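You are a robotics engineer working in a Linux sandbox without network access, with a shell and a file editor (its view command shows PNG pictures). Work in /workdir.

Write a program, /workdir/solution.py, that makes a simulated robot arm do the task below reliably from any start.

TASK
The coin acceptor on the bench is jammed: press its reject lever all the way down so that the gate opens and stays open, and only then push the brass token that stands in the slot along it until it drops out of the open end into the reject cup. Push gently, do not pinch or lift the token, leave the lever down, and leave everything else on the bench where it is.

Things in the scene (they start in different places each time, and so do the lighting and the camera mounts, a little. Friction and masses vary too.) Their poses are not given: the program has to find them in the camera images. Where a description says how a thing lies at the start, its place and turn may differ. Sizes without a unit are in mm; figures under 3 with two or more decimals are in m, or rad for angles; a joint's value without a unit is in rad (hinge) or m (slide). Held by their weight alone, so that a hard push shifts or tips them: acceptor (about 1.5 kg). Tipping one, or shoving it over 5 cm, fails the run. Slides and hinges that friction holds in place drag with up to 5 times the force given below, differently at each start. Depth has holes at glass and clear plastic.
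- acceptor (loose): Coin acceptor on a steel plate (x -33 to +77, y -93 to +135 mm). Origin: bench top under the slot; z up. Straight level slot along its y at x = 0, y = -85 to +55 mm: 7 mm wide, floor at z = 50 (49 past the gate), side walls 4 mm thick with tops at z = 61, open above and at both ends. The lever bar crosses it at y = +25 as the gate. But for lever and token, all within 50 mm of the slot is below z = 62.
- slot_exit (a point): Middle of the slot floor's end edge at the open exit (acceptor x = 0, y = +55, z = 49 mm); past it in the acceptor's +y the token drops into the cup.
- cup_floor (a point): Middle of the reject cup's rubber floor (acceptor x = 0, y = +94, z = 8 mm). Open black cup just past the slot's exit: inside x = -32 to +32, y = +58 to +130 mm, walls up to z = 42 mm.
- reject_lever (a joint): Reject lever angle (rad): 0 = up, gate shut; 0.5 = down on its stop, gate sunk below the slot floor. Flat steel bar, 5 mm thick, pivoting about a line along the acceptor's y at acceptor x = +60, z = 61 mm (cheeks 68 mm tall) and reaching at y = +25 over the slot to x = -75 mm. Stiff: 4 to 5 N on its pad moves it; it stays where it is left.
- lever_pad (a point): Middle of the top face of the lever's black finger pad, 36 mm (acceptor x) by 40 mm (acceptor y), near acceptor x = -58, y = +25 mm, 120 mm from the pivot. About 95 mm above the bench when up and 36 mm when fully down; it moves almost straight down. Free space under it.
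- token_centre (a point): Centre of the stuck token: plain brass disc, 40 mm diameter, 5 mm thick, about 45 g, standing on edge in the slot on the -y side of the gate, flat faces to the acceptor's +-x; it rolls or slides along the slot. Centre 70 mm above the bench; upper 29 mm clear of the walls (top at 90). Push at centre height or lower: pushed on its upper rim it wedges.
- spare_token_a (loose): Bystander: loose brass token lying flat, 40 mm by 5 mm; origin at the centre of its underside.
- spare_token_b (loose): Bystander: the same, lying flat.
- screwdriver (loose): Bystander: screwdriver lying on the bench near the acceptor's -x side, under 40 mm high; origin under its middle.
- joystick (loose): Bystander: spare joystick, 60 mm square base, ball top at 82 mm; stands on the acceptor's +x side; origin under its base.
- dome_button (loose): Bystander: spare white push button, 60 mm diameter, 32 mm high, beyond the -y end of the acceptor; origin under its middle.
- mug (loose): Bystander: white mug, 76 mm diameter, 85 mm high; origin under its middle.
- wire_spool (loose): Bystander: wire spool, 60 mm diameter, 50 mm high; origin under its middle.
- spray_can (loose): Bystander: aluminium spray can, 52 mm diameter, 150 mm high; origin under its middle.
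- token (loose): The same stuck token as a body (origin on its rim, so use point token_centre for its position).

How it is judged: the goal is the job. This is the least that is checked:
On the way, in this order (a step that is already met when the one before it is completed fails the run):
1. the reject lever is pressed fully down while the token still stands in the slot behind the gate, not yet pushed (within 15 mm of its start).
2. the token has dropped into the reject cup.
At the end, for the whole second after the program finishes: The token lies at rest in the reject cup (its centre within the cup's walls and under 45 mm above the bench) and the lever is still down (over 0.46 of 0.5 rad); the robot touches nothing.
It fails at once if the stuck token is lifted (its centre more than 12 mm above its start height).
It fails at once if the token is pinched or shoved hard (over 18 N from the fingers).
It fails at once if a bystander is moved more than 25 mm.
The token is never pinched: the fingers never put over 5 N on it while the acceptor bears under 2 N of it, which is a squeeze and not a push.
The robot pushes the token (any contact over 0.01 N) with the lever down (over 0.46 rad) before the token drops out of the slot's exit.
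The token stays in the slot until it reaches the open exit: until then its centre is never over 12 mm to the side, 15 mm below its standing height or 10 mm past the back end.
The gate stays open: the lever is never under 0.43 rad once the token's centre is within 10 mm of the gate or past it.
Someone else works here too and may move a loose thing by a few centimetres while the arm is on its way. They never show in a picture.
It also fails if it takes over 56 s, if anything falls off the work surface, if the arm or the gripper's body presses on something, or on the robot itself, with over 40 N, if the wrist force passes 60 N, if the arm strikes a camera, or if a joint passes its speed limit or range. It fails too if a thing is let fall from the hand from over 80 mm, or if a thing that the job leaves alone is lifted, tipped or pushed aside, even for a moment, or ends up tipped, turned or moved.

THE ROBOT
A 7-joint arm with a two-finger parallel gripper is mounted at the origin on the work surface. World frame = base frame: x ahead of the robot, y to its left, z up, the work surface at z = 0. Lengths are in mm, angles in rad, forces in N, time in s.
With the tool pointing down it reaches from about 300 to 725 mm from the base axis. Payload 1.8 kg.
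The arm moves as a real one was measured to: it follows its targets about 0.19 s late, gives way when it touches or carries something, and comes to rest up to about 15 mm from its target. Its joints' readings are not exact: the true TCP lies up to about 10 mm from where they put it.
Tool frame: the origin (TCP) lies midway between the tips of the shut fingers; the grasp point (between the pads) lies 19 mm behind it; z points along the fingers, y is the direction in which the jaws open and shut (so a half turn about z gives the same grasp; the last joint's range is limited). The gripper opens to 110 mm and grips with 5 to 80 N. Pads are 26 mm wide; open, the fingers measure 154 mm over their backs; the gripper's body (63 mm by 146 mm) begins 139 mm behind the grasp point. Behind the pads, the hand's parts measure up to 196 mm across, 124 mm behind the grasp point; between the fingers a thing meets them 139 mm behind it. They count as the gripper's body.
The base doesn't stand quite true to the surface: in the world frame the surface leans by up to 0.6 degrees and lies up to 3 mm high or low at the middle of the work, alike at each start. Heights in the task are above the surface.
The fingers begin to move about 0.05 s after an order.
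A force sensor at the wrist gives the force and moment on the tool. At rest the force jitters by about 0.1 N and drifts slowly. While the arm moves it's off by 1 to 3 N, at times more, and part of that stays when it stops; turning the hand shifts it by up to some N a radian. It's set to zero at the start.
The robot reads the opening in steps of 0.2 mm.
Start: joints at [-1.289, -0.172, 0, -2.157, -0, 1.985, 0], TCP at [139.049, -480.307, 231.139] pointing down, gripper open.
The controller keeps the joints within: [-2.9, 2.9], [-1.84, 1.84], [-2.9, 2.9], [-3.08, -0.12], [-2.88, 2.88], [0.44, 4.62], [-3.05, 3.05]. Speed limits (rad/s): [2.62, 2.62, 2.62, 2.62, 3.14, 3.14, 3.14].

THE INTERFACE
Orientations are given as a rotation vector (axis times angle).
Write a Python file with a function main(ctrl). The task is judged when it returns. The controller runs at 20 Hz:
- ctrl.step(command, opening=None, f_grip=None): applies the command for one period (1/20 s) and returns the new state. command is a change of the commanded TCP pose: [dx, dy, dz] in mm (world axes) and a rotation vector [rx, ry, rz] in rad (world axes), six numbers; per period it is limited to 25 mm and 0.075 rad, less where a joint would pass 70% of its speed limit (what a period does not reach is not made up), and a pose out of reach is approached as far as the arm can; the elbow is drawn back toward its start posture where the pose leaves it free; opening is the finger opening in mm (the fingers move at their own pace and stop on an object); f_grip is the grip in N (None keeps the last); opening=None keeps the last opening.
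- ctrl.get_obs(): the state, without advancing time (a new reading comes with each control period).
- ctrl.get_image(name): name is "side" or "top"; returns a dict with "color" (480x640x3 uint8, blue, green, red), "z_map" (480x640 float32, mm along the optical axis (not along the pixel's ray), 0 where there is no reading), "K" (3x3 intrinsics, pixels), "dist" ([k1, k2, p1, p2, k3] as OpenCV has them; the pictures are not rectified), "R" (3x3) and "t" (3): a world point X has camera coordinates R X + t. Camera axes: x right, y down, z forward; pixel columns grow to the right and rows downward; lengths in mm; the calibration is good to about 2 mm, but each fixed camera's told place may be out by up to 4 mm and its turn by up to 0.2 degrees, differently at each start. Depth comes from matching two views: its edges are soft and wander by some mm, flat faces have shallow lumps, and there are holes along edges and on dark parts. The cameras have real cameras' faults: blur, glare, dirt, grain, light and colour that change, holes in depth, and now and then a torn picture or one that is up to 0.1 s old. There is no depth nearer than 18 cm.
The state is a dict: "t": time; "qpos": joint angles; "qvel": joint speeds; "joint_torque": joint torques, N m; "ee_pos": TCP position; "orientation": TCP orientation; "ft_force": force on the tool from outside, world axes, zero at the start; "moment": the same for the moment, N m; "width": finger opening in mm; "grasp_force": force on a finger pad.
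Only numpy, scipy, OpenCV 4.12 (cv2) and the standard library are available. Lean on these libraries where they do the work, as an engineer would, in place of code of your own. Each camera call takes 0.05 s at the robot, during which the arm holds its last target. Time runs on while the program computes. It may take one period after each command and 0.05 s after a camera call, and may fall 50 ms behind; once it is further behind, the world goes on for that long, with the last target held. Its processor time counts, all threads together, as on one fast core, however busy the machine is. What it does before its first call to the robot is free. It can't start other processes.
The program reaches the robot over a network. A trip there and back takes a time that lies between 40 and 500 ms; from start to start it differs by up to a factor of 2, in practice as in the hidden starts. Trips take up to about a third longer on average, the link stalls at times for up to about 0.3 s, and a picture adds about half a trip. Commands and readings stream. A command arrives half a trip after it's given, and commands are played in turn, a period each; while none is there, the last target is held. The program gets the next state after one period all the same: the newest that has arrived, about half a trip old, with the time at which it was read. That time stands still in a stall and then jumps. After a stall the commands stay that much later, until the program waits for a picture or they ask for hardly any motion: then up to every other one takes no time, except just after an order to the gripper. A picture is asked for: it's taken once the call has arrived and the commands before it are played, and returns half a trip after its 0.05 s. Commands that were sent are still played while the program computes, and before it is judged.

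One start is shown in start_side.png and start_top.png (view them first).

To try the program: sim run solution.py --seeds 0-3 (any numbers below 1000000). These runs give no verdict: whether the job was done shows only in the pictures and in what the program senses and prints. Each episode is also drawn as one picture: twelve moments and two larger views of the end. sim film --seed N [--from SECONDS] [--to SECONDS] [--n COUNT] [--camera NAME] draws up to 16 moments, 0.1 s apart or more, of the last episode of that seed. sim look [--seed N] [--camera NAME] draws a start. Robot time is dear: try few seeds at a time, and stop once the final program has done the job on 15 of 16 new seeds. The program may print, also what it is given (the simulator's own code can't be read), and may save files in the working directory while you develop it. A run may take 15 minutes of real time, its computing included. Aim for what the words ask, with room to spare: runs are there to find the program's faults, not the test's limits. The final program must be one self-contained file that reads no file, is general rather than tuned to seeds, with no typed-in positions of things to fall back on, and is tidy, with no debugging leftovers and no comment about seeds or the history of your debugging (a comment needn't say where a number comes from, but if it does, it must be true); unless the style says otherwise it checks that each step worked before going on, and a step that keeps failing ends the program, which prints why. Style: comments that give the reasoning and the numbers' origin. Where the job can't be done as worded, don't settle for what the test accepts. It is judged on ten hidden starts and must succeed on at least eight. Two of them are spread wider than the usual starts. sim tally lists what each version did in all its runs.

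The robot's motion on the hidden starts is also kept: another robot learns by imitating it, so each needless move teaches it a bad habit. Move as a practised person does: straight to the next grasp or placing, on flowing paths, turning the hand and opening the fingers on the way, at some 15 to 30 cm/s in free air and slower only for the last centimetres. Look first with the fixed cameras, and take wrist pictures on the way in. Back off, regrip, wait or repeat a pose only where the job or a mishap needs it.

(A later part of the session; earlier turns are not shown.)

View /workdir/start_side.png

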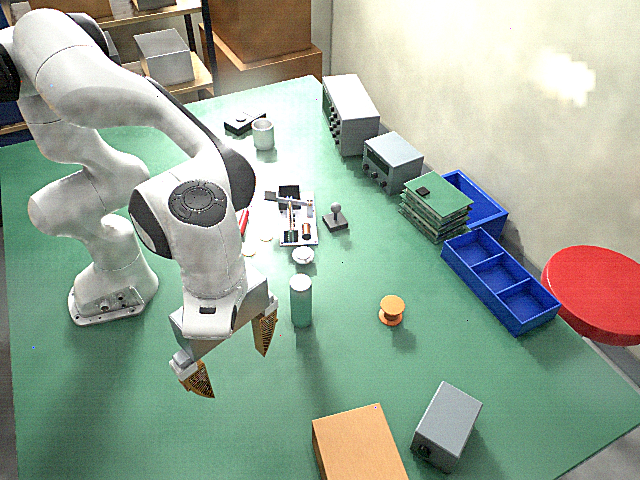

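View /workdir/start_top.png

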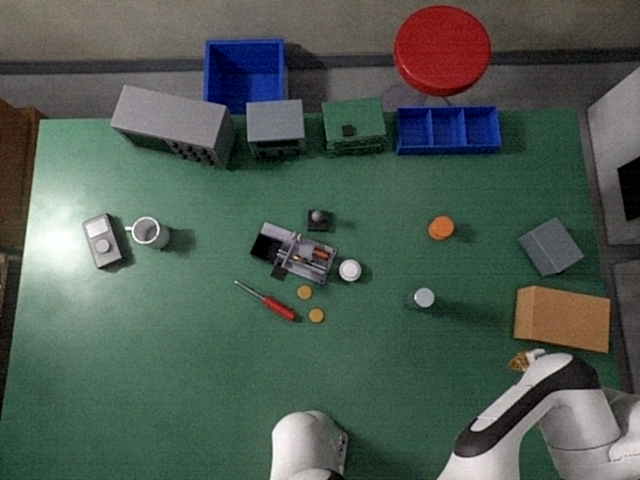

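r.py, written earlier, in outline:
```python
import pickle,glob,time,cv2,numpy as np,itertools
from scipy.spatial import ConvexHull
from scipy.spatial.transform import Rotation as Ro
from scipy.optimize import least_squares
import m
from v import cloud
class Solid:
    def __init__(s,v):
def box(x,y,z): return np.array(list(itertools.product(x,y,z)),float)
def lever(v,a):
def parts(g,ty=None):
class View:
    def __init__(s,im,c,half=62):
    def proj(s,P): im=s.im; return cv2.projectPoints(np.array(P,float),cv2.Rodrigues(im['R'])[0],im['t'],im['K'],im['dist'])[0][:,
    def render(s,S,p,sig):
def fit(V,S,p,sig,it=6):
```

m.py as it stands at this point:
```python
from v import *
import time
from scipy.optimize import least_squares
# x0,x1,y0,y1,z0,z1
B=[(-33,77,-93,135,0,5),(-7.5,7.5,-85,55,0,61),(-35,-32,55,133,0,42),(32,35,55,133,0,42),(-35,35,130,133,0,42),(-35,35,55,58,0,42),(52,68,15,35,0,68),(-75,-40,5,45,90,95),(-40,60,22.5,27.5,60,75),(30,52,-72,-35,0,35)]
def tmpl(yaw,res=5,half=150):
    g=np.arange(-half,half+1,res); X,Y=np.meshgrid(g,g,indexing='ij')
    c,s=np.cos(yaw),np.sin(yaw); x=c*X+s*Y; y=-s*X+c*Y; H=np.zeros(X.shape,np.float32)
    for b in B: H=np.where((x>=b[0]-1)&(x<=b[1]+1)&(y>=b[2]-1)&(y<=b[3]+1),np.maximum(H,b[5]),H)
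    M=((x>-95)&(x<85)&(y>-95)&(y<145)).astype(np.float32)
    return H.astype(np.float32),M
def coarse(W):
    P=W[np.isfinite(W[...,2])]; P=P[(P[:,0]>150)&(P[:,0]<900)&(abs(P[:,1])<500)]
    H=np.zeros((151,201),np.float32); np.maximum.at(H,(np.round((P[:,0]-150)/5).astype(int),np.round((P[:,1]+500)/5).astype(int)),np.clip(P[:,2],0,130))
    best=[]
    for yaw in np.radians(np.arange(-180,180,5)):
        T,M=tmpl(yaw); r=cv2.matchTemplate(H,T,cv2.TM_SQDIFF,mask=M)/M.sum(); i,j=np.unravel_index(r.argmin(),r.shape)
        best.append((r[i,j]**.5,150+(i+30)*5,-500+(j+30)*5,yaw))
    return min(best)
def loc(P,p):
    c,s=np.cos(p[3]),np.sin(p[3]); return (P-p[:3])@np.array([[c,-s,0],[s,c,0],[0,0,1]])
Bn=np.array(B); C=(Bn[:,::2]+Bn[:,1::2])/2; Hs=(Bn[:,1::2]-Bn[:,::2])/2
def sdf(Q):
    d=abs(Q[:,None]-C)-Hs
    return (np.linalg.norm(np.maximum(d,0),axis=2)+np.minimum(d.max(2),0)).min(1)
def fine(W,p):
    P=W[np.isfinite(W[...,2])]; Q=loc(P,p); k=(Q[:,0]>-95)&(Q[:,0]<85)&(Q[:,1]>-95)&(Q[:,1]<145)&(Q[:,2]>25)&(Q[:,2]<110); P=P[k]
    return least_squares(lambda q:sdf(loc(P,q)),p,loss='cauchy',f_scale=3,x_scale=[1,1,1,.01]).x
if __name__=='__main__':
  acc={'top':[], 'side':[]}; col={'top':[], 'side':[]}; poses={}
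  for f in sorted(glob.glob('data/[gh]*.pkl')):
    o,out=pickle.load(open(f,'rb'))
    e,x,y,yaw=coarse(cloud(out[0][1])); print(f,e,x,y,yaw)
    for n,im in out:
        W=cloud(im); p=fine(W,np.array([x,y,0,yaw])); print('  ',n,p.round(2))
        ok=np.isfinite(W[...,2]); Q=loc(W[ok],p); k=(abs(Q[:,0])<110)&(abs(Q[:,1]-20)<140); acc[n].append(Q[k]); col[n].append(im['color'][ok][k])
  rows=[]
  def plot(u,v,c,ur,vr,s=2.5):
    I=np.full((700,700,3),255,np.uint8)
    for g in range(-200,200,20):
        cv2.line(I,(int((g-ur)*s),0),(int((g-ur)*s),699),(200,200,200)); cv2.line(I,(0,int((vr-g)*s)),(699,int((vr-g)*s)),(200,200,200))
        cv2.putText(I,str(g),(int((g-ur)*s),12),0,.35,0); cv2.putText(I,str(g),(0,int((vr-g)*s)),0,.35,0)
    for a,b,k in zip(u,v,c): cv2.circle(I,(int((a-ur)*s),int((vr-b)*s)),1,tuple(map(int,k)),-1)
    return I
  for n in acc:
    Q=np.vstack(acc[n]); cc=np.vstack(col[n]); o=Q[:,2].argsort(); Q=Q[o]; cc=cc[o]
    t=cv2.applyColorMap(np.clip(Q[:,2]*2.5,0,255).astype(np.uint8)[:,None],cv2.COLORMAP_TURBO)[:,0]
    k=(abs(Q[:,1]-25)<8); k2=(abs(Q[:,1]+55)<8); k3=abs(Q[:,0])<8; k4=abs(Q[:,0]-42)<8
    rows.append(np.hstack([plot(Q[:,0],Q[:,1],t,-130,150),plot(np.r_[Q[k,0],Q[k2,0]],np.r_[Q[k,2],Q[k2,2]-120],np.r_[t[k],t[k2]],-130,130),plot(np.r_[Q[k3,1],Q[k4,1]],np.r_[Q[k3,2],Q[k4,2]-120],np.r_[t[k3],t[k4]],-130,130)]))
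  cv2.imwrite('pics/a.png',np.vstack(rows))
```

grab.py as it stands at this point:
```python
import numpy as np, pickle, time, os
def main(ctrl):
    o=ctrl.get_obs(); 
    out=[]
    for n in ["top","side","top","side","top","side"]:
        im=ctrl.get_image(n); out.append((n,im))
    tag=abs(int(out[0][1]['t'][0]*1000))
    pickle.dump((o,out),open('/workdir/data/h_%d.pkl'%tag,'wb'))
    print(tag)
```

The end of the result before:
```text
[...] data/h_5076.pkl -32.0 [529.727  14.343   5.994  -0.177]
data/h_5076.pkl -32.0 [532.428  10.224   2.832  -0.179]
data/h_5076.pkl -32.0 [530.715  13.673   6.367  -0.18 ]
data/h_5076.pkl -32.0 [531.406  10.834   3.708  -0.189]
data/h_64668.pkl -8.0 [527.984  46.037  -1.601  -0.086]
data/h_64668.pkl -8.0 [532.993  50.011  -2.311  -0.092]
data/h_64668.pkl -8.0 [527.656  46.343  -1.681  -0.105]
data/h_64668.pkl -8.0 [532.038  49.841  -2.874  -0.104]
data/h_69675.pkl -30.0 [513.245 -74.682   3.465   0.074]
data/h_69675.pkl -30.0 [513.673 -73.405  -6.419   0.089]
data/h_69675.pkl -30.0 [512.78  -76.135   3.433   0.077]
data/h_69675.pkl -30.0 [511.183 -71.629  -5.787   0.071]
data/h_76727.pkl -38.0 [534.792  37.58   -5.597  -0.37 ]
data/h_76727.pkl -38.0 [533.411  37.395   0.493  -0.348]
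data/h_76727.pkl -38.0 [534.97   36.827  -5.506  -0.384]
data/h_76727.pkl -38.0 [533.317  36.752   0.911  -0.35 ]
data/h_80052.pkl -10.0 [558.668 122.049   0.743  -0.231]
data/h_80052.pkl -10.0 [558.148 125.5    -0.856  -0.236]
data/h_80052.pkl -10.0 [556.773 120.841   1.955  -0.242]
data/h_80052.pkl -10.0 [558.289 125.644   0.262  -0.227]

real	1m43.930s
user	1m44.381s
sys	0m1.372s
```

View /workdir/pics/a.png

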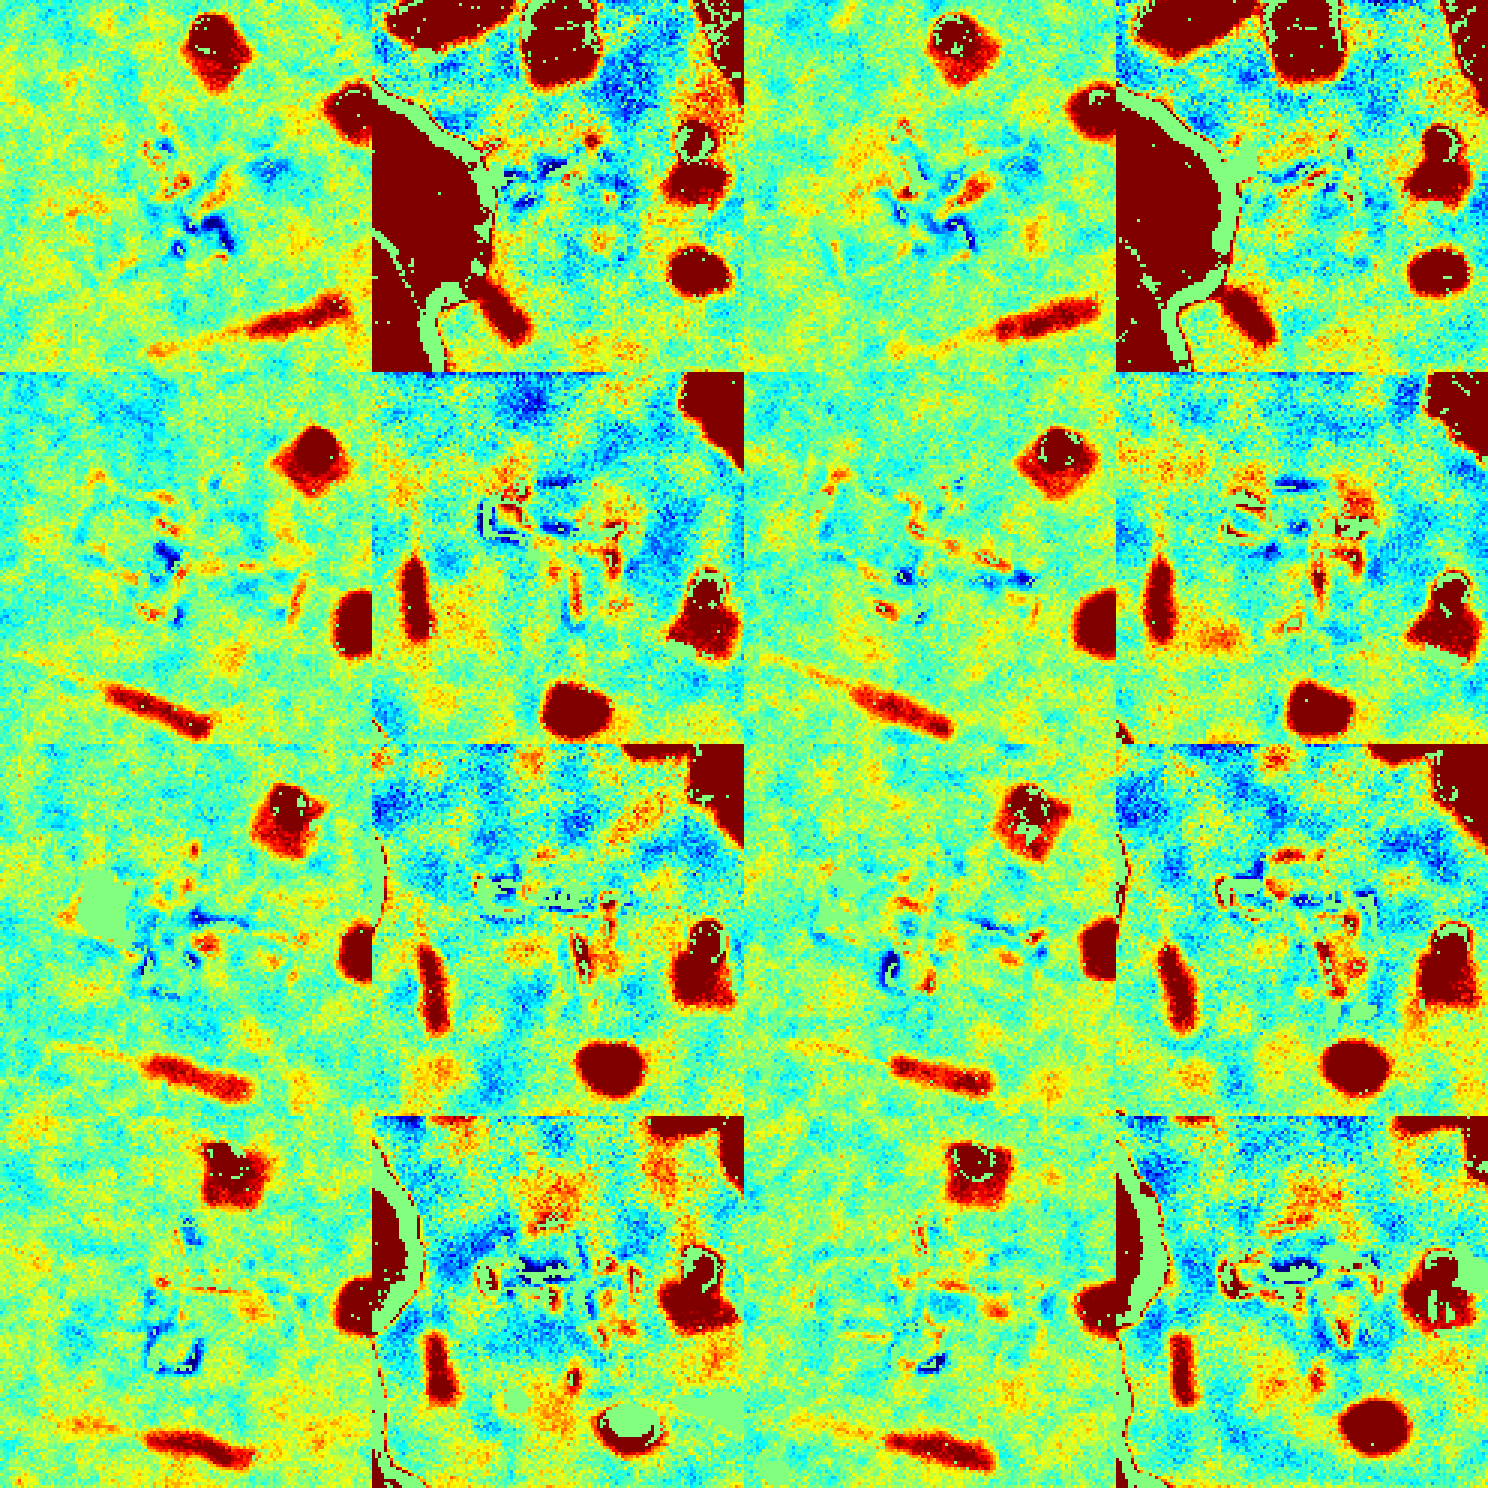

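```bash
cd /workdir; cat > r2.py <<'E'
from r import *
import r
np.set_printoptions(suppress=True,precision=2,linewidth=200)
log,ims=pickle.load(open('data/e1.pkl','rb'))
prof=[(0,2),(22,14),(42,23),(62,30),(82,35),(117,38)]
F=np.array([(x,s*w,-z) for z,w in prof for s in(-1,1) for x in(-13,13)],float)
H=[F,box((-15,15),(-42,42),(-142,-117)),box((-31.5,31.5),(-73,73),(-230,-158))]
T=[]
for n,im,o in ims[4::2]:
    R=Ro.from_rotvec(o['orientation']); S=[Solid(R.apply(h)+o['ee_pos']) for h in H]; V=View(im,o['ee_pos']+[0,0,40],45)
    p=np.zeros(4); sig=1.8
    mask=cv2.dilate((V.render([],p,.1)-V.render(S[:1],p,.1)>2).astype(np.uint8),np.ones((9,9)))>0; mask&=V.z>0
    rr=lambda q:V.render(S,np.r_[q,0],sig)
    for i in range(8):
        res=(V.z-rr(p[:3]))[mask]; J=np.stack([(rr(p[:3]+e)-rr(p[:3]-e))[mask]/2 for e in np.eye(3)],1); w=1/(1+(res/12)**2); p[:3]+=np.linalg.solve(J.T@(J*w[:,None]),J.T@(w*res))
    print(p,np.median(abs(res)))
    cm=lambda a:np.where(V.z[...,None]>0,cv2.applyColorMap(np.clip(a,0,255).astype(np.uint8),cv2.COLORMAP_JET),0)
    z0=np.median(V.z[mask])
    T.append(cv2.resize(np.vstack([V.col,cm((V.z-z0)/3+128),cm((rr(p[:3])-z0)/3+128),cm(128-(V.z-rr(p[:3]))*2)]),None,fx=4,fy=4,interpolation=0))
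cv2.imwrite('pics/a.png',np.hstack(T))
E
python3 r2.py
```

View /workdir/pics/a.png

```text
[-0.24  2.91 -6.17  0.  ] 7.7319336
[  3.65   8.79 -15.46   0.  ] 15.524658
[  5.76  12.68 -17.44   0.  ] 14.819702
[  3.52   8.84 -12.18   0.  ] 15.682007
```

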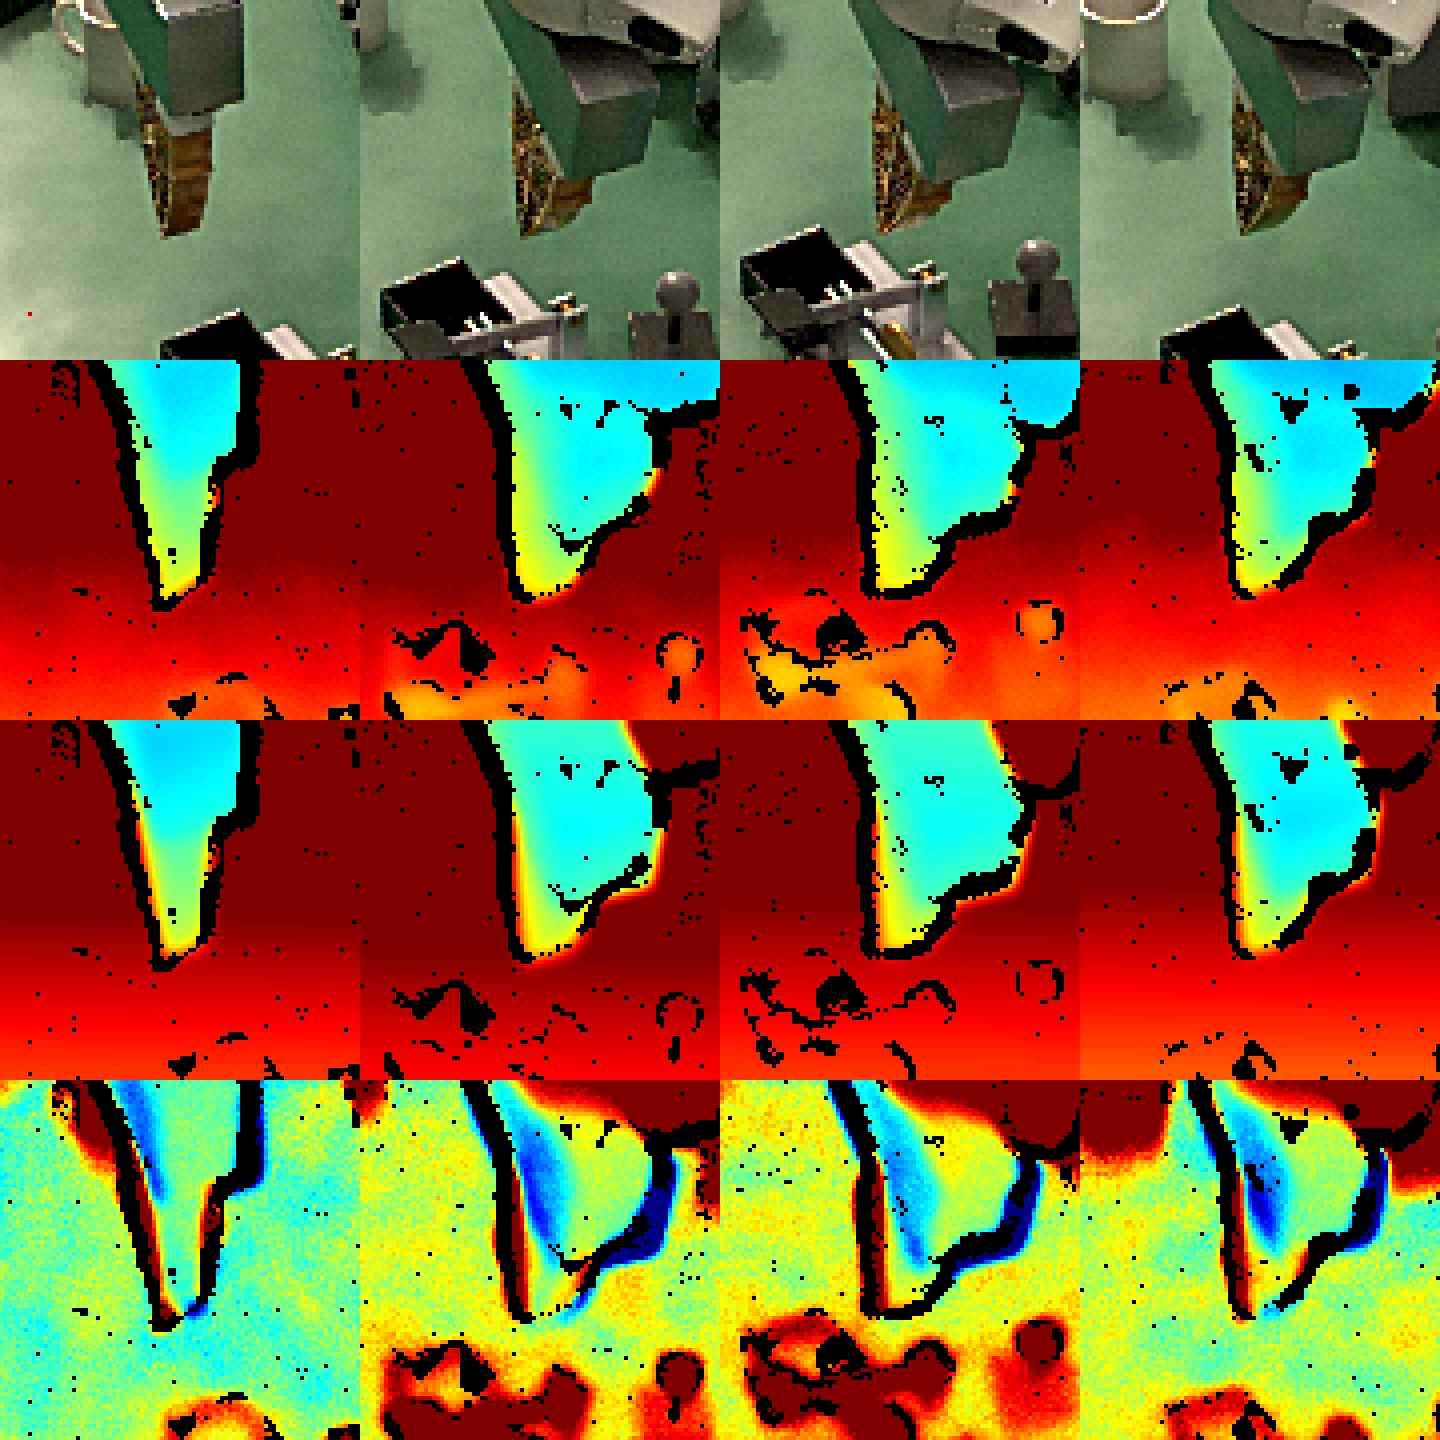

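```bash
cd /workdir; cat > solution.py <<'E'
"""Clear a jammed coin acceptor: press the reject lever, then push the token out.

The shut fingers form a chisel with a 26 mm edge, which does both jobs.  The
acceptor is found by comparing depth pictures with a rendered model of it.  The
side camera also sees the fingers above it, which takes the errors of camera
and joints out of the aim; the lever's stop then gives the height by touch.

Lengths are in mm.  Unless a comment says otherwise, the acceptor's sizes are
those of the task description, in the acceptor's frame.
"""
import itertools
from collections import deque

import cv2
import numpy as np
from scipy.optimize import least_squares
from scipy.spatial import ConvexHull
from scipy.spatial.transform import Rotation

DT = 0.05
UP = np.array([0.0, 0.0, 1.0])

PIVOT = np.array([60.0, 0.0, 61.0])
LEVER_TRAVEL = 0.5
LEVER_Y = 25.0
EXIT_Y = 55.0
TOKEN_RADIUS = 20.0
TOKEN_Z = 70.0

PRESS_X = -45.0
HOVER_Z = 130.0
TOUCH_Z = 95.5
STOP_Z = 40.3
PUSH_Z = 66.0
PUSH_TILT = 0.52
PUSH_GAP = 16.0


class Failure(Exception):
    """A step did not work; the message says why."""


# ---------------------------------------------------------------- shapes

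class Solid:
    """A convex body, kept as corners and as bounding planes."""

    def __init__(self, corners):
        self.corners = np.array(corners, float)
        self.planes = np.unique(ConvexHull(self.corners).equations.round(5), axis=0)


def box(xs, ys, zs):
    return np.array(list(itertools.product(xs, ys, zs)), float)


def octagon(radius):
    angles = (np.arange(8) + 0.5) * np.pi / 4
    return 1.05 * radius * np.c_[np.cos(angles), np.sin(angles)]


def lever_solids(angle):
    """Bar and pad.  The pad's given heights put the bar level at half travel."""
    turn = Rotation.from_euler("y", LEVER_TRAVEL / 2 - angle)
    level = [box((-75, 60), (22.5, 27.5), (47, 62)), box((-78, -42), (5, 45), (61, 66))]
    return [Solid(turn.apply(part - PIVOT) + PIVOT) for part in level]


def token_solid(y):
    return Solid([(x, y + u, TOKEN_Z + v) for u, v in octagon(TOKEN_RADIUS) for x in (-2.5, 2.5)])


# Thicknesses, the end bracket and the coil were measured in depth pictures.
BODY = [Solid(corners) for corners in (
    box((-33, 77), (-93, 135), (0, 6)),        # plate
    box((-7.5, 7.5), (-85, 55), (0, 61)),      # slot
    box((-21, 21), (-83, -78), (0, 54)),       # end bracket
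    box((53, 67), (13, 37), (0, 68)),          # pivot cheeks
    box((-35, -32), (55, 133), (0, 42)),       # cup walls
    box((32, 35), (55, 133), (0, 42)),
    box((-32, 32), (55, 58), (0, 42)),
    box((-32, 32), (130, 133), (0, 42)),
    [(44 + u, y, 22 + v) for u, v in octagon(11) for y in (-78, -31)],  # coil
)]
LEVER_UP, LEVER_DOWN = lever_solids(0), lever_solids(LEVER_TRAVEL)
TOKEN_YS = np.arange(-75.0, 56.0, 3.0)
TOKENS = [token_solid(y) for y in TOKEN_YS]

# The shut fingers in the tool frame: (distance from the tip, half thickness),
# measured in a close picture.  PALM covers everything behind them.
FINGERS = Solid([(x, side * half, -back) for x in (-13, 13) for side in (-1, 1)
                 for back, half in ((0, 2), (22, 14), (42, 23), (62, 30), (82, 35), (117, 38))])
PALM = [Solid(box((-16, 16), (-43, 43), (-158, -117))),
        Solid(box((-32, 32), (-73, 73), (-400, -158)))]


class Frame:
    """A rigid pose."""

    def __init__(self, origin, rotation):
        self.origin, self.rotation = np.array(origin, float), rotation
        self.axes = rotation.as_matrix()

    @classmethod
    def level(cls, x, y, z, yaw):
        return cls((x, y, z), Rotation.from_rotvec(yaw * UP))

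    @property
    def yaw(self):
        return np.arctan2(self.axes[1, 0], self.axes[0, 0])

    def world(self, points):
        return np.asarray(points, float) @ self.axes.T + self.origin

    def local(self, points):
        return (np.asarray(points, float) - self.origin) @ self.axes


# ---------------------------------------------------------------- vision

GRID = 5.0          # cell of the height maps; the fine fit pulls in from twice that
MAP_REACH = 150.0   # holds the whole acceptor at any turn
DEPTH_BLUR = 1.8    # px, fitted to the cameras' depth pictures
DEPTH_SCATTER = 8.0  # about twice the depth noise; larger misfits count little
FAR = 1e5


def height_template(yaw):
    """The acceptor's height map at this turn, and the cells that belong to it."""
    size = int(2 * MAP_REACH / GRID) + 1
    frame = Frame.level(MAP_REACH, MAP_REACH, 0, yaw)

    def fill(image, corners, value):
        cells = np.round(16 * frame.world(corners)[:, 1::-1] / GRID).astype(np.int32)
        cv2.fillConvexPoly(image, cv2.convexHull(cells), float(value), shift=4)

    heights, area = np.zeros((2, size, size), np.float32)
    for solid in sorted(BODY + LEVER_UP, key=lambda s: s.corners[:, 2].max()):
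        top = np.sort(solid.corners[:, 2])[-4:].mean()
        fill(heights, solid.corners, top)
    fill(area, box((-90, 85), (-95, 145), (0,)), 1)
    return heights, area


YAWS = np.radians(np.arange(-180, 180, 7.5))
TEMPLATES = [height_template(yaw) for yaw in YAWS]


def project(picture, points):
    turn = cv2.Rodrigues(picture["R"])[0]
    points = np.array(points, float).reshape(-1, 3)
    return cv2.projectPoints(points, turn, picture["t"], picture["K"], picture["dist"])[0][:, 0]


def rays(picture, columns, rows):
    """World direction of each pixel's ray, scaled to unit depth."""
    pixels = np.dstack(np.meshgrid(columns, rows)).astype(np.float32)
    flat = cv2.undistortPoints(pixels.reshape(-1, 1, 2), picture["K"], picture["dist"])
    unit = np.dstack([flat.reshape(pixels.shape), np.ones(pixels.shape[:2])])
    return (unit @ picture["R"]).astype(np.float32)


class View:
    """The square of a depth picture around a world point, with a ray caster."""

    def __init__(self, picture, centre, half, samples=1):
        self.picture, self.samples = picture, samples
        self.eye = -picture["R"].T @ picture["t"]
        middle = np.round(project(picture, centre)[0]).astype(int)
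        self.corner = np.clip(middle - half, 0, np.array(picture["z_map"].shape[::-1]) - 2 * half)
        u, v = self.corner
        self.depth = picture["z_map"][v:v + 2 * half, u:u + 2 * half]
        steps = (np.arange(2 * half * samples) + 0.5) / samples - 0.5
        self.rays = rays(picture, u + steps, v + steps)

    def cast(self, solids, frame, behind=None):
        """Depth of the solids at this pose, in front of the depth map `behind`."""
        depth = np.full(self.rays.shape[:2], FAR, np.float32) if behind is None else behind.copy()
        eye = frame.local(self.eye)
        for solid in solids:
            outline = project(self.picture, frame.world(solid.corners))
            outline = ((outline - self.corner + 0.5) * self.samples).astype(int)
            (u0, v0), (u1, v1) = np.maximum([outline.min(0) - 1, outline.max(0) + 2], 0)
            patch = depth[v0:v1, u0:u1]
            normals, offsets = solid.planes[:, :3], solid.planes[:, 3]
            slope = np.float32(normals @ frame.axes.T) @ self.rays[v0:v1, u0:u1].reshape(-1, 3).T
            hit = np.float32(-normals @ eye - offsets)[:, None] / np.where(slope == 0, 1e-9, slope)
            enter = np.where(slope < 0, hit, 0).max(0)
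            leave = np.where(slope >= 0, hit, FAR).min(0)
            np.minimum(patch, np.where(enter < leave, enter, FAR).reshape(patch.shape), out=patch)
        return depth

    def bench(self, frame):
        return np.float32(frame.origin[2] - self.eye[2]) / self.rays[..., 2]

    def misfit(self, model):
        """Measured depth less the model's, blurred as the camera blurs it."""
        model = cv2.resize(model, self.depth.shape, interpolation=cv2.INTER_AREA)
        return self.depth - cv2.GaussianBlur(model, (0, 0), DEPTH_BLUR)

    def covered(self, solids, frame, margin):
        """Pixels within `margin` pixels of the solids."""
        inside = (self.cast(solids, frame) < FAR)[::self.samples, ::self.samples]
        return cv2.dilate(np.uint8(inside), np.ones((2 * margin + 1,) * 2)) > 0


def search_acceptor(picture, centre, reach, yaw=0.0, yaw_reach=np.pi):
    """Coarse pose: the best match of a height template within reach of centre."""
    depth = picture["z_map"]
    points = rays(picture, np.arange(depth.shape[1]), np.arange(depth.shape[0]))
    points = (points * depth[..., None])[depth > 0] - picture["R"].T @ picture["t"]
    low = np.array(centre) - reach - MAP_REACH
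    shape = (2 * (np.array(reach) + MAP_REACH) / GRID + 1).astype(int)
    cells = np.round((points[:, :2] - low) / GRID).astype(int)
    # Anything above the raised pad is the arm or clutter and says nothing.
    keep = (cells >= 0).all(1) & (cells < shape).all(1) & (points[:, 2] < 112)
    heights = np.full(shape, -FAR, np.float32)
    np.maximum.at(heights, tuple(cells[keep].T), points[keep, 2])
    seen = np.float32(heights > -FAR)
    heights *= seen

    # Score: how much of the squared height the template explains, over seen cells.
    best = (-np.inf,)
    for turn, (template, _) in zip(YAWS, TEMPLATES):
        if np.cos(turn - yaw) >= np.cos(yaw_reach):
            _, area = _, _
            score = (2 * cv2.matchTemplate(heights, template, cv2.TM_CCORR)
                     - cv2.matchTemplate(seen, template ** 2, cv2.TM_CCORR)
                     - cv2.matchTemplate(heights ** 2, area, cv2.TM_CCORR))
            _, peak, _, (j, i) = cv2.minMaxLoc(score)
            best = max(best, (peak, i, j, turn))
    _, i, j, turn = best
    return Frame.level(*(low + MAP_REACH + GRID * np.array([i, j])), 0, turn)


class Sighting:
    """The acceptor as one picture shows it, fitted from a guess of its pose."""

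    def __init__(self, picture, guess, movable, hand=None):
        view = self.view = View(picture, guess.world((0, 20, 40)), 58)
        solids = BODY + movable
        self.usable = view.depth > 0
        if hand is not None:
            self.usable &= ~view.covered([FINGERS] + PALM, hand, 4)
        pixels = self.usable & view.covered(solids, guess, 3)

        def misfit(pose):
            frame = Frame.level(*pose)
            return view.misfit(view.cast(solids, frame, view.bench(frame)))[pixels]

        def slopes(pose):
            # Steps of about a pixel, so that the ray caster's jaggies don't matter.
            return np.stack([(misfit(pose + step) - misfit(pose - step)) / (2 * step.sum())
                             for step in np.diag([1.5, 1.5, 1.5, 0.02])], 1)

        fit = least_squares(misfit, [*guess.origin, guess.yaw], slopes, loss="soft_l1",
                            f_scale=DEPTH_SCATTER / 2, x_scale=[1, 1, 1, 0.015], max_nfev=6)
        self.frame = Frame.level(*fit.x)
        self.agreement = np.mean(np.abs(fit.fun) < 2 * DEPTH_SCATTER)

    def costs(self, fixed, candidates):
        """Robust misfit of the picture with each candidate list of solids added."""
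        view = self.view
        base = view.cast(BODY + fixed, self.frame, view.bench(self.frame))
        misfits = (view.misfit(view.cast(c, self.frame, base))[self.usable] for c in candidates)
        return np.array([np.log1p((m / DEPTH_SCATTER) ** 2).sum() for m in misfits])

    def token(self, lever):
        """The likeliest y of a token in the slot, and its gain over an empty slot."""
        empty, *costs = self.costs(lever, [[]] + [[token] for token in TOKENS])
        return TOKEN_YS[np.argmin(costs)], empty - min(costs)

    def lever_angle(self):
        angles = np.linspace(0, 0.6, 13)
        return angles[np.argmin(self.costs([], [lever_solids(a) for a in angles]))]


def finger_offset(picture, hand):
    """Where the camera sees the fingers, less where the joints put them."""
    reach = 8  # px, about 20 mm: the joints' and the camera's errors together
    view = View(picture, hand.world((0, 0, -40)), 40, samples=2)
    model = view.cast([FINGERS], hand)
    inside = model < FAR
    distance = np.median(model[inside])
    # Depth has a band of holes astride the hand's outline, so a hole counts half.
    near = np.where(view.depth > 0, np.clip((distance + 150 - view.depth) / 60, 0, 1), 0.5)
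    near = cv2.resize(np.float32(near), model.shape, interpolation=cv2.INTER_LINEAR)
    weight = view.covered([FINGERS], hand, 5) & ~view.covered(PALM, hand, 3)
    weight = cv2.resize(np.float32(weight), model.shape, interpolation=cv2.INTER_NEAREST)
    outline = cv2.GaussianBlur(np.float32(inside), (0, 0), 2)
    crop = (slice(2 * reach, -2 * reach),) * 2
    cost = cv2.matchTemplate(near, outline[crop], cv2.TM_SQDIFF, mask=weight[crop])
    lowest, _, place, _ = cv2.minMaxLoc(cost)
    shift = (np.array(place) - 2 * reach) / 2
    offset = np.append(shift * distance / picture["K"][0, 0], 0) @ picture["R"]

    # The outline fixes the place across the line of sight, the depth along it.
    moved = Frame(hand.origin + offset, hand.rotation)
    model = view.cast([FINGERS], moved)[::2, ::2]
    core = cv2.erode(np.uint8(model < FAR), np.ones((5, 5))) > 0
    core &= ~view.covered(PALM, moved, 3) & (view.depth > 0)
    sight = (moved.origin - view.eye) / np.linalg.norm(moved.origin - view.eye)
    if core.sum() < 20 or lowest > 0.12 * weight[crop].sum():
        return None
    return offset + sight * np.median((view.depth - model)[core])


# ---------------------------------------------------------------- motion

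class Arm:
    """Follows a reference pose and trims away the arm's friction error."""

    def __init__(self, ctrl):
        self.ctrl = ctrl
        self.state = ctrl.get_obs()
        self.goal = self.sent = np.array(self.state["ee_pos"])
        self.rotation = Rotation.from_rotvec(self.state["orientation"])
        self.trim, self.error = np.zeros(3), np.zeros(3)
        self.trail = deque([self.goal] * 2, maxlen=12)

    @property
    def position(self):
        return np.array(self.state["ee_pos"])

    @property
    def force(self):
        return np.array(self.state["ft_force"])

    @property
    def hand(self):
        return Frame(self.position, Rotation.from_rotvec(self.state["orientation"]))

    def step(self, goal, rotation=None, trim_axes=(1, 1, 1)):
        rotation = self.rotation if rotation is None else rotation
        trail = np.array(self.trail)
        starts, legs = trail[:-1], np.diff(trail, axis=0)
        along = ((self.position - starts) * legs).sum(1) / ((legs ** 2).sum(1) + 1e-9)
        errors = starts + np.clip(along, 0, 1)[:, None] * legs - self.position
        error = errors[np.argmin(np.linalg.norm(errors, axis=1))]
        self.error += 0.5 * (np.clip(error, -6, 6) * trim_axes - self.error)
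        self.trim = np.clip(self.trim + 1.6 * DT * self.error, -15, 15)
        target = goal + self.trim + 0.5 * self.error
        turn = (rotation * self.rotation.inv()).as_rotvec()
        self.state = self.ctrl.step(np.r_[target - self.sent, turn], opening=0, f_grip=40)
        self.goal, self.sent, self.rotation = goal, target, rotation
        self.trail.append(goal)

    def glide(self, points, speed, rotation=None, turn_span=(0, 1), trim_axes=(1, 1, 1)):
        """Run along the Bezier curve with these control points, yielding each period."""
        controls = np.array([self.goal, *points])
        u = np.linspace(0, 1, 60)[:, None, None]
        curve = controls[None]
        while curve.shape[1] > 1:
            curve = (1 - u) * curve[:, :-1] + u * curve[:, 1:]
        curve = curve[:, 0]
        lengths = np.r_[0, np.cumsum(np.linalg.norm(np.diff(curve, axis=0), axis=1))]
        start = self.rotation
        turn = np.zeros(3) if rotation is None else (rotation * start.inv()).as_rotvec()
        span = turn_span[1] - turn_span[0]
        cruise = max(lengths[-1] / speed, 1.5 * np.linalg.norm(turn) / span / 1.2, DT)
        ramp = np.hanning(int(min(4 + speed / 30, 14)))
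        progress = np.cumsum(np.convolve(np.ones(int(np.ceil(cruise / DT))), ramp[1:-1]))
        for s in progress / progress[-1]:
            point = np.array([np.interp(s * lengths[-1], lengths, axis) for axis in curve.T])
            t = np.clip((s - turn_span[0]) / span, 0, 1)
            self.step(point, Rotation.from_rotvec(t * t * (3 - 2 * t) * turn) * start, trim_axes)
            yield

    def move(self, *args, **kwargs):
        for _ in self.glide(*args, **kwargs):
            pass

    def settle(self, done, seconds):
        for _ in range(int(seconds / DT)):
            if done():
                return
            self.step(self.goal)

    def look(self, camera):
        picture = self.ctrl.get_image(camera)
        self.state = self.ctrl.get_obs()
        return picture


# ---------------------------------------------------------------- the job

def hand_rotation(acceptor, tilt, like):
    """Chisel edge across the slot, tip tilted toward the exit; the nearer half turn."""
    down = acceptor.rotation * Rotation.from_euler("x", np.pi + tilt)
    choices = down, down * Rotation.from_euler("z", np.pi)
    return min(choices, key=lambda r: (r * like.inv()).magnitude())


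def main(ctrl):
    arm = Arm(ctrl)
    like = Rotation.from_euler("x", np.pi)
    picture = arm.look("top")
    guess = search_acceptor(picture, (510, 0), (220, 400))
    seen = Sighting(picture, guess, LEVER_UP)
    token_y, gain = seen.token(LEVER_UP)
    acceptor = seen.frame
    print("top", acceptor.origin.round(1), round(acceptor.yaw, 3), seen.agreement, token_y, gain)
    hover = acceptor.world((PRESS_X, LEVER_Y, HOVER_Z))
    arm.move([np.r_[hover[:2], arm.goal[2]], hover], 280, hand_rotation(acceptor, 0, like))
    arm.settle(lambda: np.abs(arm.state["qvel"]).max() < 0.06, 1.0)
    picture = arm.look("side")
    hand = arm.hand
    offset = finger_offset(picture, hand)
    guess = search_acceptor(picture, acceptor.origin[:2], (70, 70), acceptor.yaw, 0.5)
    seen = Sighting(picture, guess, LEVER_UP + [token_solid(token_y)], hand)
    print("side", seen.frame.origin.round(1), round(seen.frame.yaw, 3), seen.agreement, seen.token(LEVER_UP), offset)
    acceptor = Frame(seen.frame.origin - offset, seen.frame.rotation)
    ctrl.mark("press", acceptor)
    arm.move([acceptor.world((PRESS_X, LEVER_Y, 118)), acceptor.world((PRESS_X, LEVER_Y, 104))], 60, hand_rotation(acceptor, 0, like))
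    rest = arm.force
    while arm.force[2] - rest[2] < 30 and acceptor.local(arm.goal)[2] > 5:
        z = acceptor.local(arm.position)[2]
        if z > 70:
            slide = arm.force[2] - rest[2]
        elif z > 52:
            slide = max(slide, arm.force[2] - rest[2])
        elif arm.force[2] - rest[2] > slide + 7:
            break
        arm.step(arm.goal - UP * DT * (40 if z > 62 else 12), trim_axes=(1, 1, 0))
    print("stop", acceptor.local(arm.position), arm.force, slide)
    acceptor = Frame(acceptor.origin + UP * (acceptor.local(arm.position)[2] - STOP_Z), acceptor.rotation)
    ctrl.mark("hop", acceptor)
    y0 = token_y - TOKEN_RADIUS - PUSH_GAP
    arm.move(acceptor.world([(PRESS_X, LEVER_Y, 115), (PRESS_X, y0, 95), (0, y0 - 10, 110), (0, y0, PUSH_Z + 3)]), 160, hand_rotation(acceptor, PUSH_TILT, like), (0.25, 0.9))
    arm.settle(lambda: False, 0.6)
    ctrl.mark("push", acceptor)
    for _ in arm.glide(acceptor.world([(0, y0 + 5, PUSH_Z), (0, y0 + 10, PUSH_Z), (0, EXIT_Y - 6, PUSH_Z)]), 45):
        if np.linalg.norm(arm.force - rest) > 12:
            print("force")
            break
    arm.settle(lambda: False, 0.3)
    ctrl.mark("out", acceptor)
    arm.move([acceptor.world((0, EXIT_Y - 10, 150))], 160, hand_rotation(acceptor, 0, like), (0.2, 1))
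    arm.settle(lambda: False, 0.3)
    picture = arm.look("side")
    seen = Sighting(picture, seen.frame, LEVER_DOWN, arm.hand)
    print("end", seen.frame.origin.round(1), round(seen.frame.yaw, 3), seen.agreement, seen.token(LEVER_DOWN), seen.lever_angle(), finger_offset(picture, arm.hand))
E
cat > mkdev.sh <<'E'
# dev.py = solution.py plus a recorder
{ sed 's/^def main(ctrl)/def main0(ctrl)/' solution.py; cat <<'P'

class Rec:
    def __init__(s,c): s.c=c; s.log=[]; s.ims=[]; s.marks=[]
    def get_obs(s): return s.c.get_obs()
    def step(s,cmd,**k):
        o=s.c.step(cmd,**k); s.log.append((np.array(cmd),o)); return o
    def get_image(s,n):
        im=s.c.get_image(n); s.ims.append((n,im,s.c.get_obs(),len(s.log))); return im
    def mark(s,n,f): s.marks.append((n,len(s.log),f.origin,f.yaw))
def main(ctrl):
    import pickle
    r=Rec(ctrl)
    globals()['REC']=r
    try: main0(r)
    finally:
        tag=abs(int(r.ims[0][1]['t'][0]*1000)); print('tag',tag)
        pickle.dump((r.log,r.ims,r.marks),open('/workdir/data/r_%d.pkl'%tag,'wb'))
P
} > dev.py
E
cat > t.py <<'E'
import pickle,glob,time,numpy as np,cv2
cv2.setNumThreads(1)
from solution import *
for f in sorted(glob.glob('data/[gh]*.pkl')):
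    o,out=pickle.load(open(f,'rb')); t=time.time()
    g=search_acceptor(out[0][1],(510,0),(220,400)); t1=time.time(); s=Sighting(out[0][1],g,LEVER_UP); t2=time.time(); ty=s.token(LEVER_UP); t3=time.time()
    print(f,g.origin,round(g.yaw,2),s.frame.origin.round(1),round(s.frame.yaw,3),round(s.agreement,2),ty,s.lever_angle(),np.diff([t,t1,t2,t3]).round(2))
    t=time.time();g=search_acceptor(out[1][1],s.frame.origin[:2]+[30,-20],(70,70),s.frame.yaw,.5);t1=time.time(); s=Sighting(out[1][1],g,LEVER_UP+[token_solid(ty[0])])
    print('     ',g.origin.round(),round(g.yaw,2),s.frame.origin.round(1),round(s.frame.yaw,3),round(s.agreement,2),s.token(LEVER_UP),s.lever_angle(),round(t1-t,2))
log,ims=pickle.load(open('data/e1.pkl','rb'))
for n,im,o in ims[4::2]: print(finger_offset(im,Frame(o['ee_pos'],Rotation.from_rotvec(o['orientation']))))
E
OMP_NUM_THREADS=1 python3 t.py
```

```text
data/g_0_-16950.pkl [515. 180.   0.] 0.39 [511.1 177.3  -2.8] 0.417 0.96 (np.float64(-33.0), np.float32(72.65137)) 0.049999999999999996 [0.45 0.22 0.03]
      [471. 227.   0.] 0.65 [372.9 232.2  35.1] 0.727 0.12 (np.float64(-36.0), np.float32(16.46875)) 0.0 0.18
data/g_1_-38506.pkl [555. -40.   0.] -0.39 [ 5.506e+02 -4.160e+01  5.000e-01] -0.422 0.98 (np.float64(-15.0), np.float32(75.538574)) 0.049999999999999996 [0.2  0.36 0.04]
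      [546. -42.   0.] -0.52 [544.2 -48.5   3.3] -0.444 0.95 (np.float64(-15.0), np.float32(35.79492)) 0.0 0.21
data/h_1806.pkl [560.  -5.   0.] -0.39 [557.   -7.8  -1.2] -0.351 0.98 (np.float64(-15.0), np.float32(1.6748047)) 0.049999999999999996 [0.28 0.24 0.03]
      [562.   2.   0.] -0.39 [ 5.543e+02 -7.600e+00  5.000e-01] -0.333 0.95 (np.float64(-21.0), np.float32(39.56836)) 0.0 0.16
data/h_5076.pkl [535.  15.   0.] -0.26 [529.4  14.4   6.2] -0.171 0.97 (np.float64(-33.0), np.float32(94.95947)) 0.0 [0.19 0.22 0.03]
      [534.  19.   0.] -0.26 [532.    9.8   2.6] -0.167 0.92 (np.float64(-24.0), np.float32(3.7529297)) 0.0 0.16
data/h_64668.pkl [530.  50.   0.] -0.13 [527.7  46.1  -1.4] -0.083 0.97 (np.float64(-15.0), np.float32(33.375977)) 0.049999999999999996 [0.22 0.22 0.03]
      [538.  61.   0.] -0.13 [533.2  50.2  -2.6] -0.085 0.94 (np.float64(-33.0), np.float32(52.78125)) 0.049999999999999996 0.16
data/h_69675.pkl [515. -75.   0.] 0.0 [513.  -74.6   3.4] 0.075 0.96 (np.float64(-30.0), np.float32(45.69043)) 0.049999999999999996 [0.24 0.28 0.04]
      [518. -65.   0.] 0.0 [513.5 -73.8  -6.5] 0.101 0.94 (np.float64(-27.0), np.float32(209.43848)) 0.049999999999999996 0.2
data/h_76727.pkl [540.  40.   0.] -0.39 [534.6  37.5  -5.9] -0.367 0.98 (np.float64(-36.0), np.float32(70.583496)) 0.049999999999999996 [0.16 0.28 0.03]
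      [540.  48.   0.] -0.39 [ 5.332e+02  3.770e+01 -2.000e-01] -0.334 0.91 (np.float64(-39.0), np.float32(49.33496)) 0.0 0.19
data/h_80052.pkl [560. 125.   0.] -0.26 [558.5 122.3   1. ] -0.227 0.99 (np.float64(-12.0), np.float32(-32.02246)) 0.0 [0.19 0.2  0.03]
      [564. 132.   0.] -0.26 [557.5 124.7  -1. ] -0.225 0.91 (np.float64(-18.0), np.float32(21.716797)) 0.0 0.16
[  1.33673873  13.13083796 -17.08680792]
[  1.76788896  13.23109254 -16.18519992]
[  2.53749513  17.41578009 -22.14319875]
[-1.73747521  8.3943758  -9.10605719]
```

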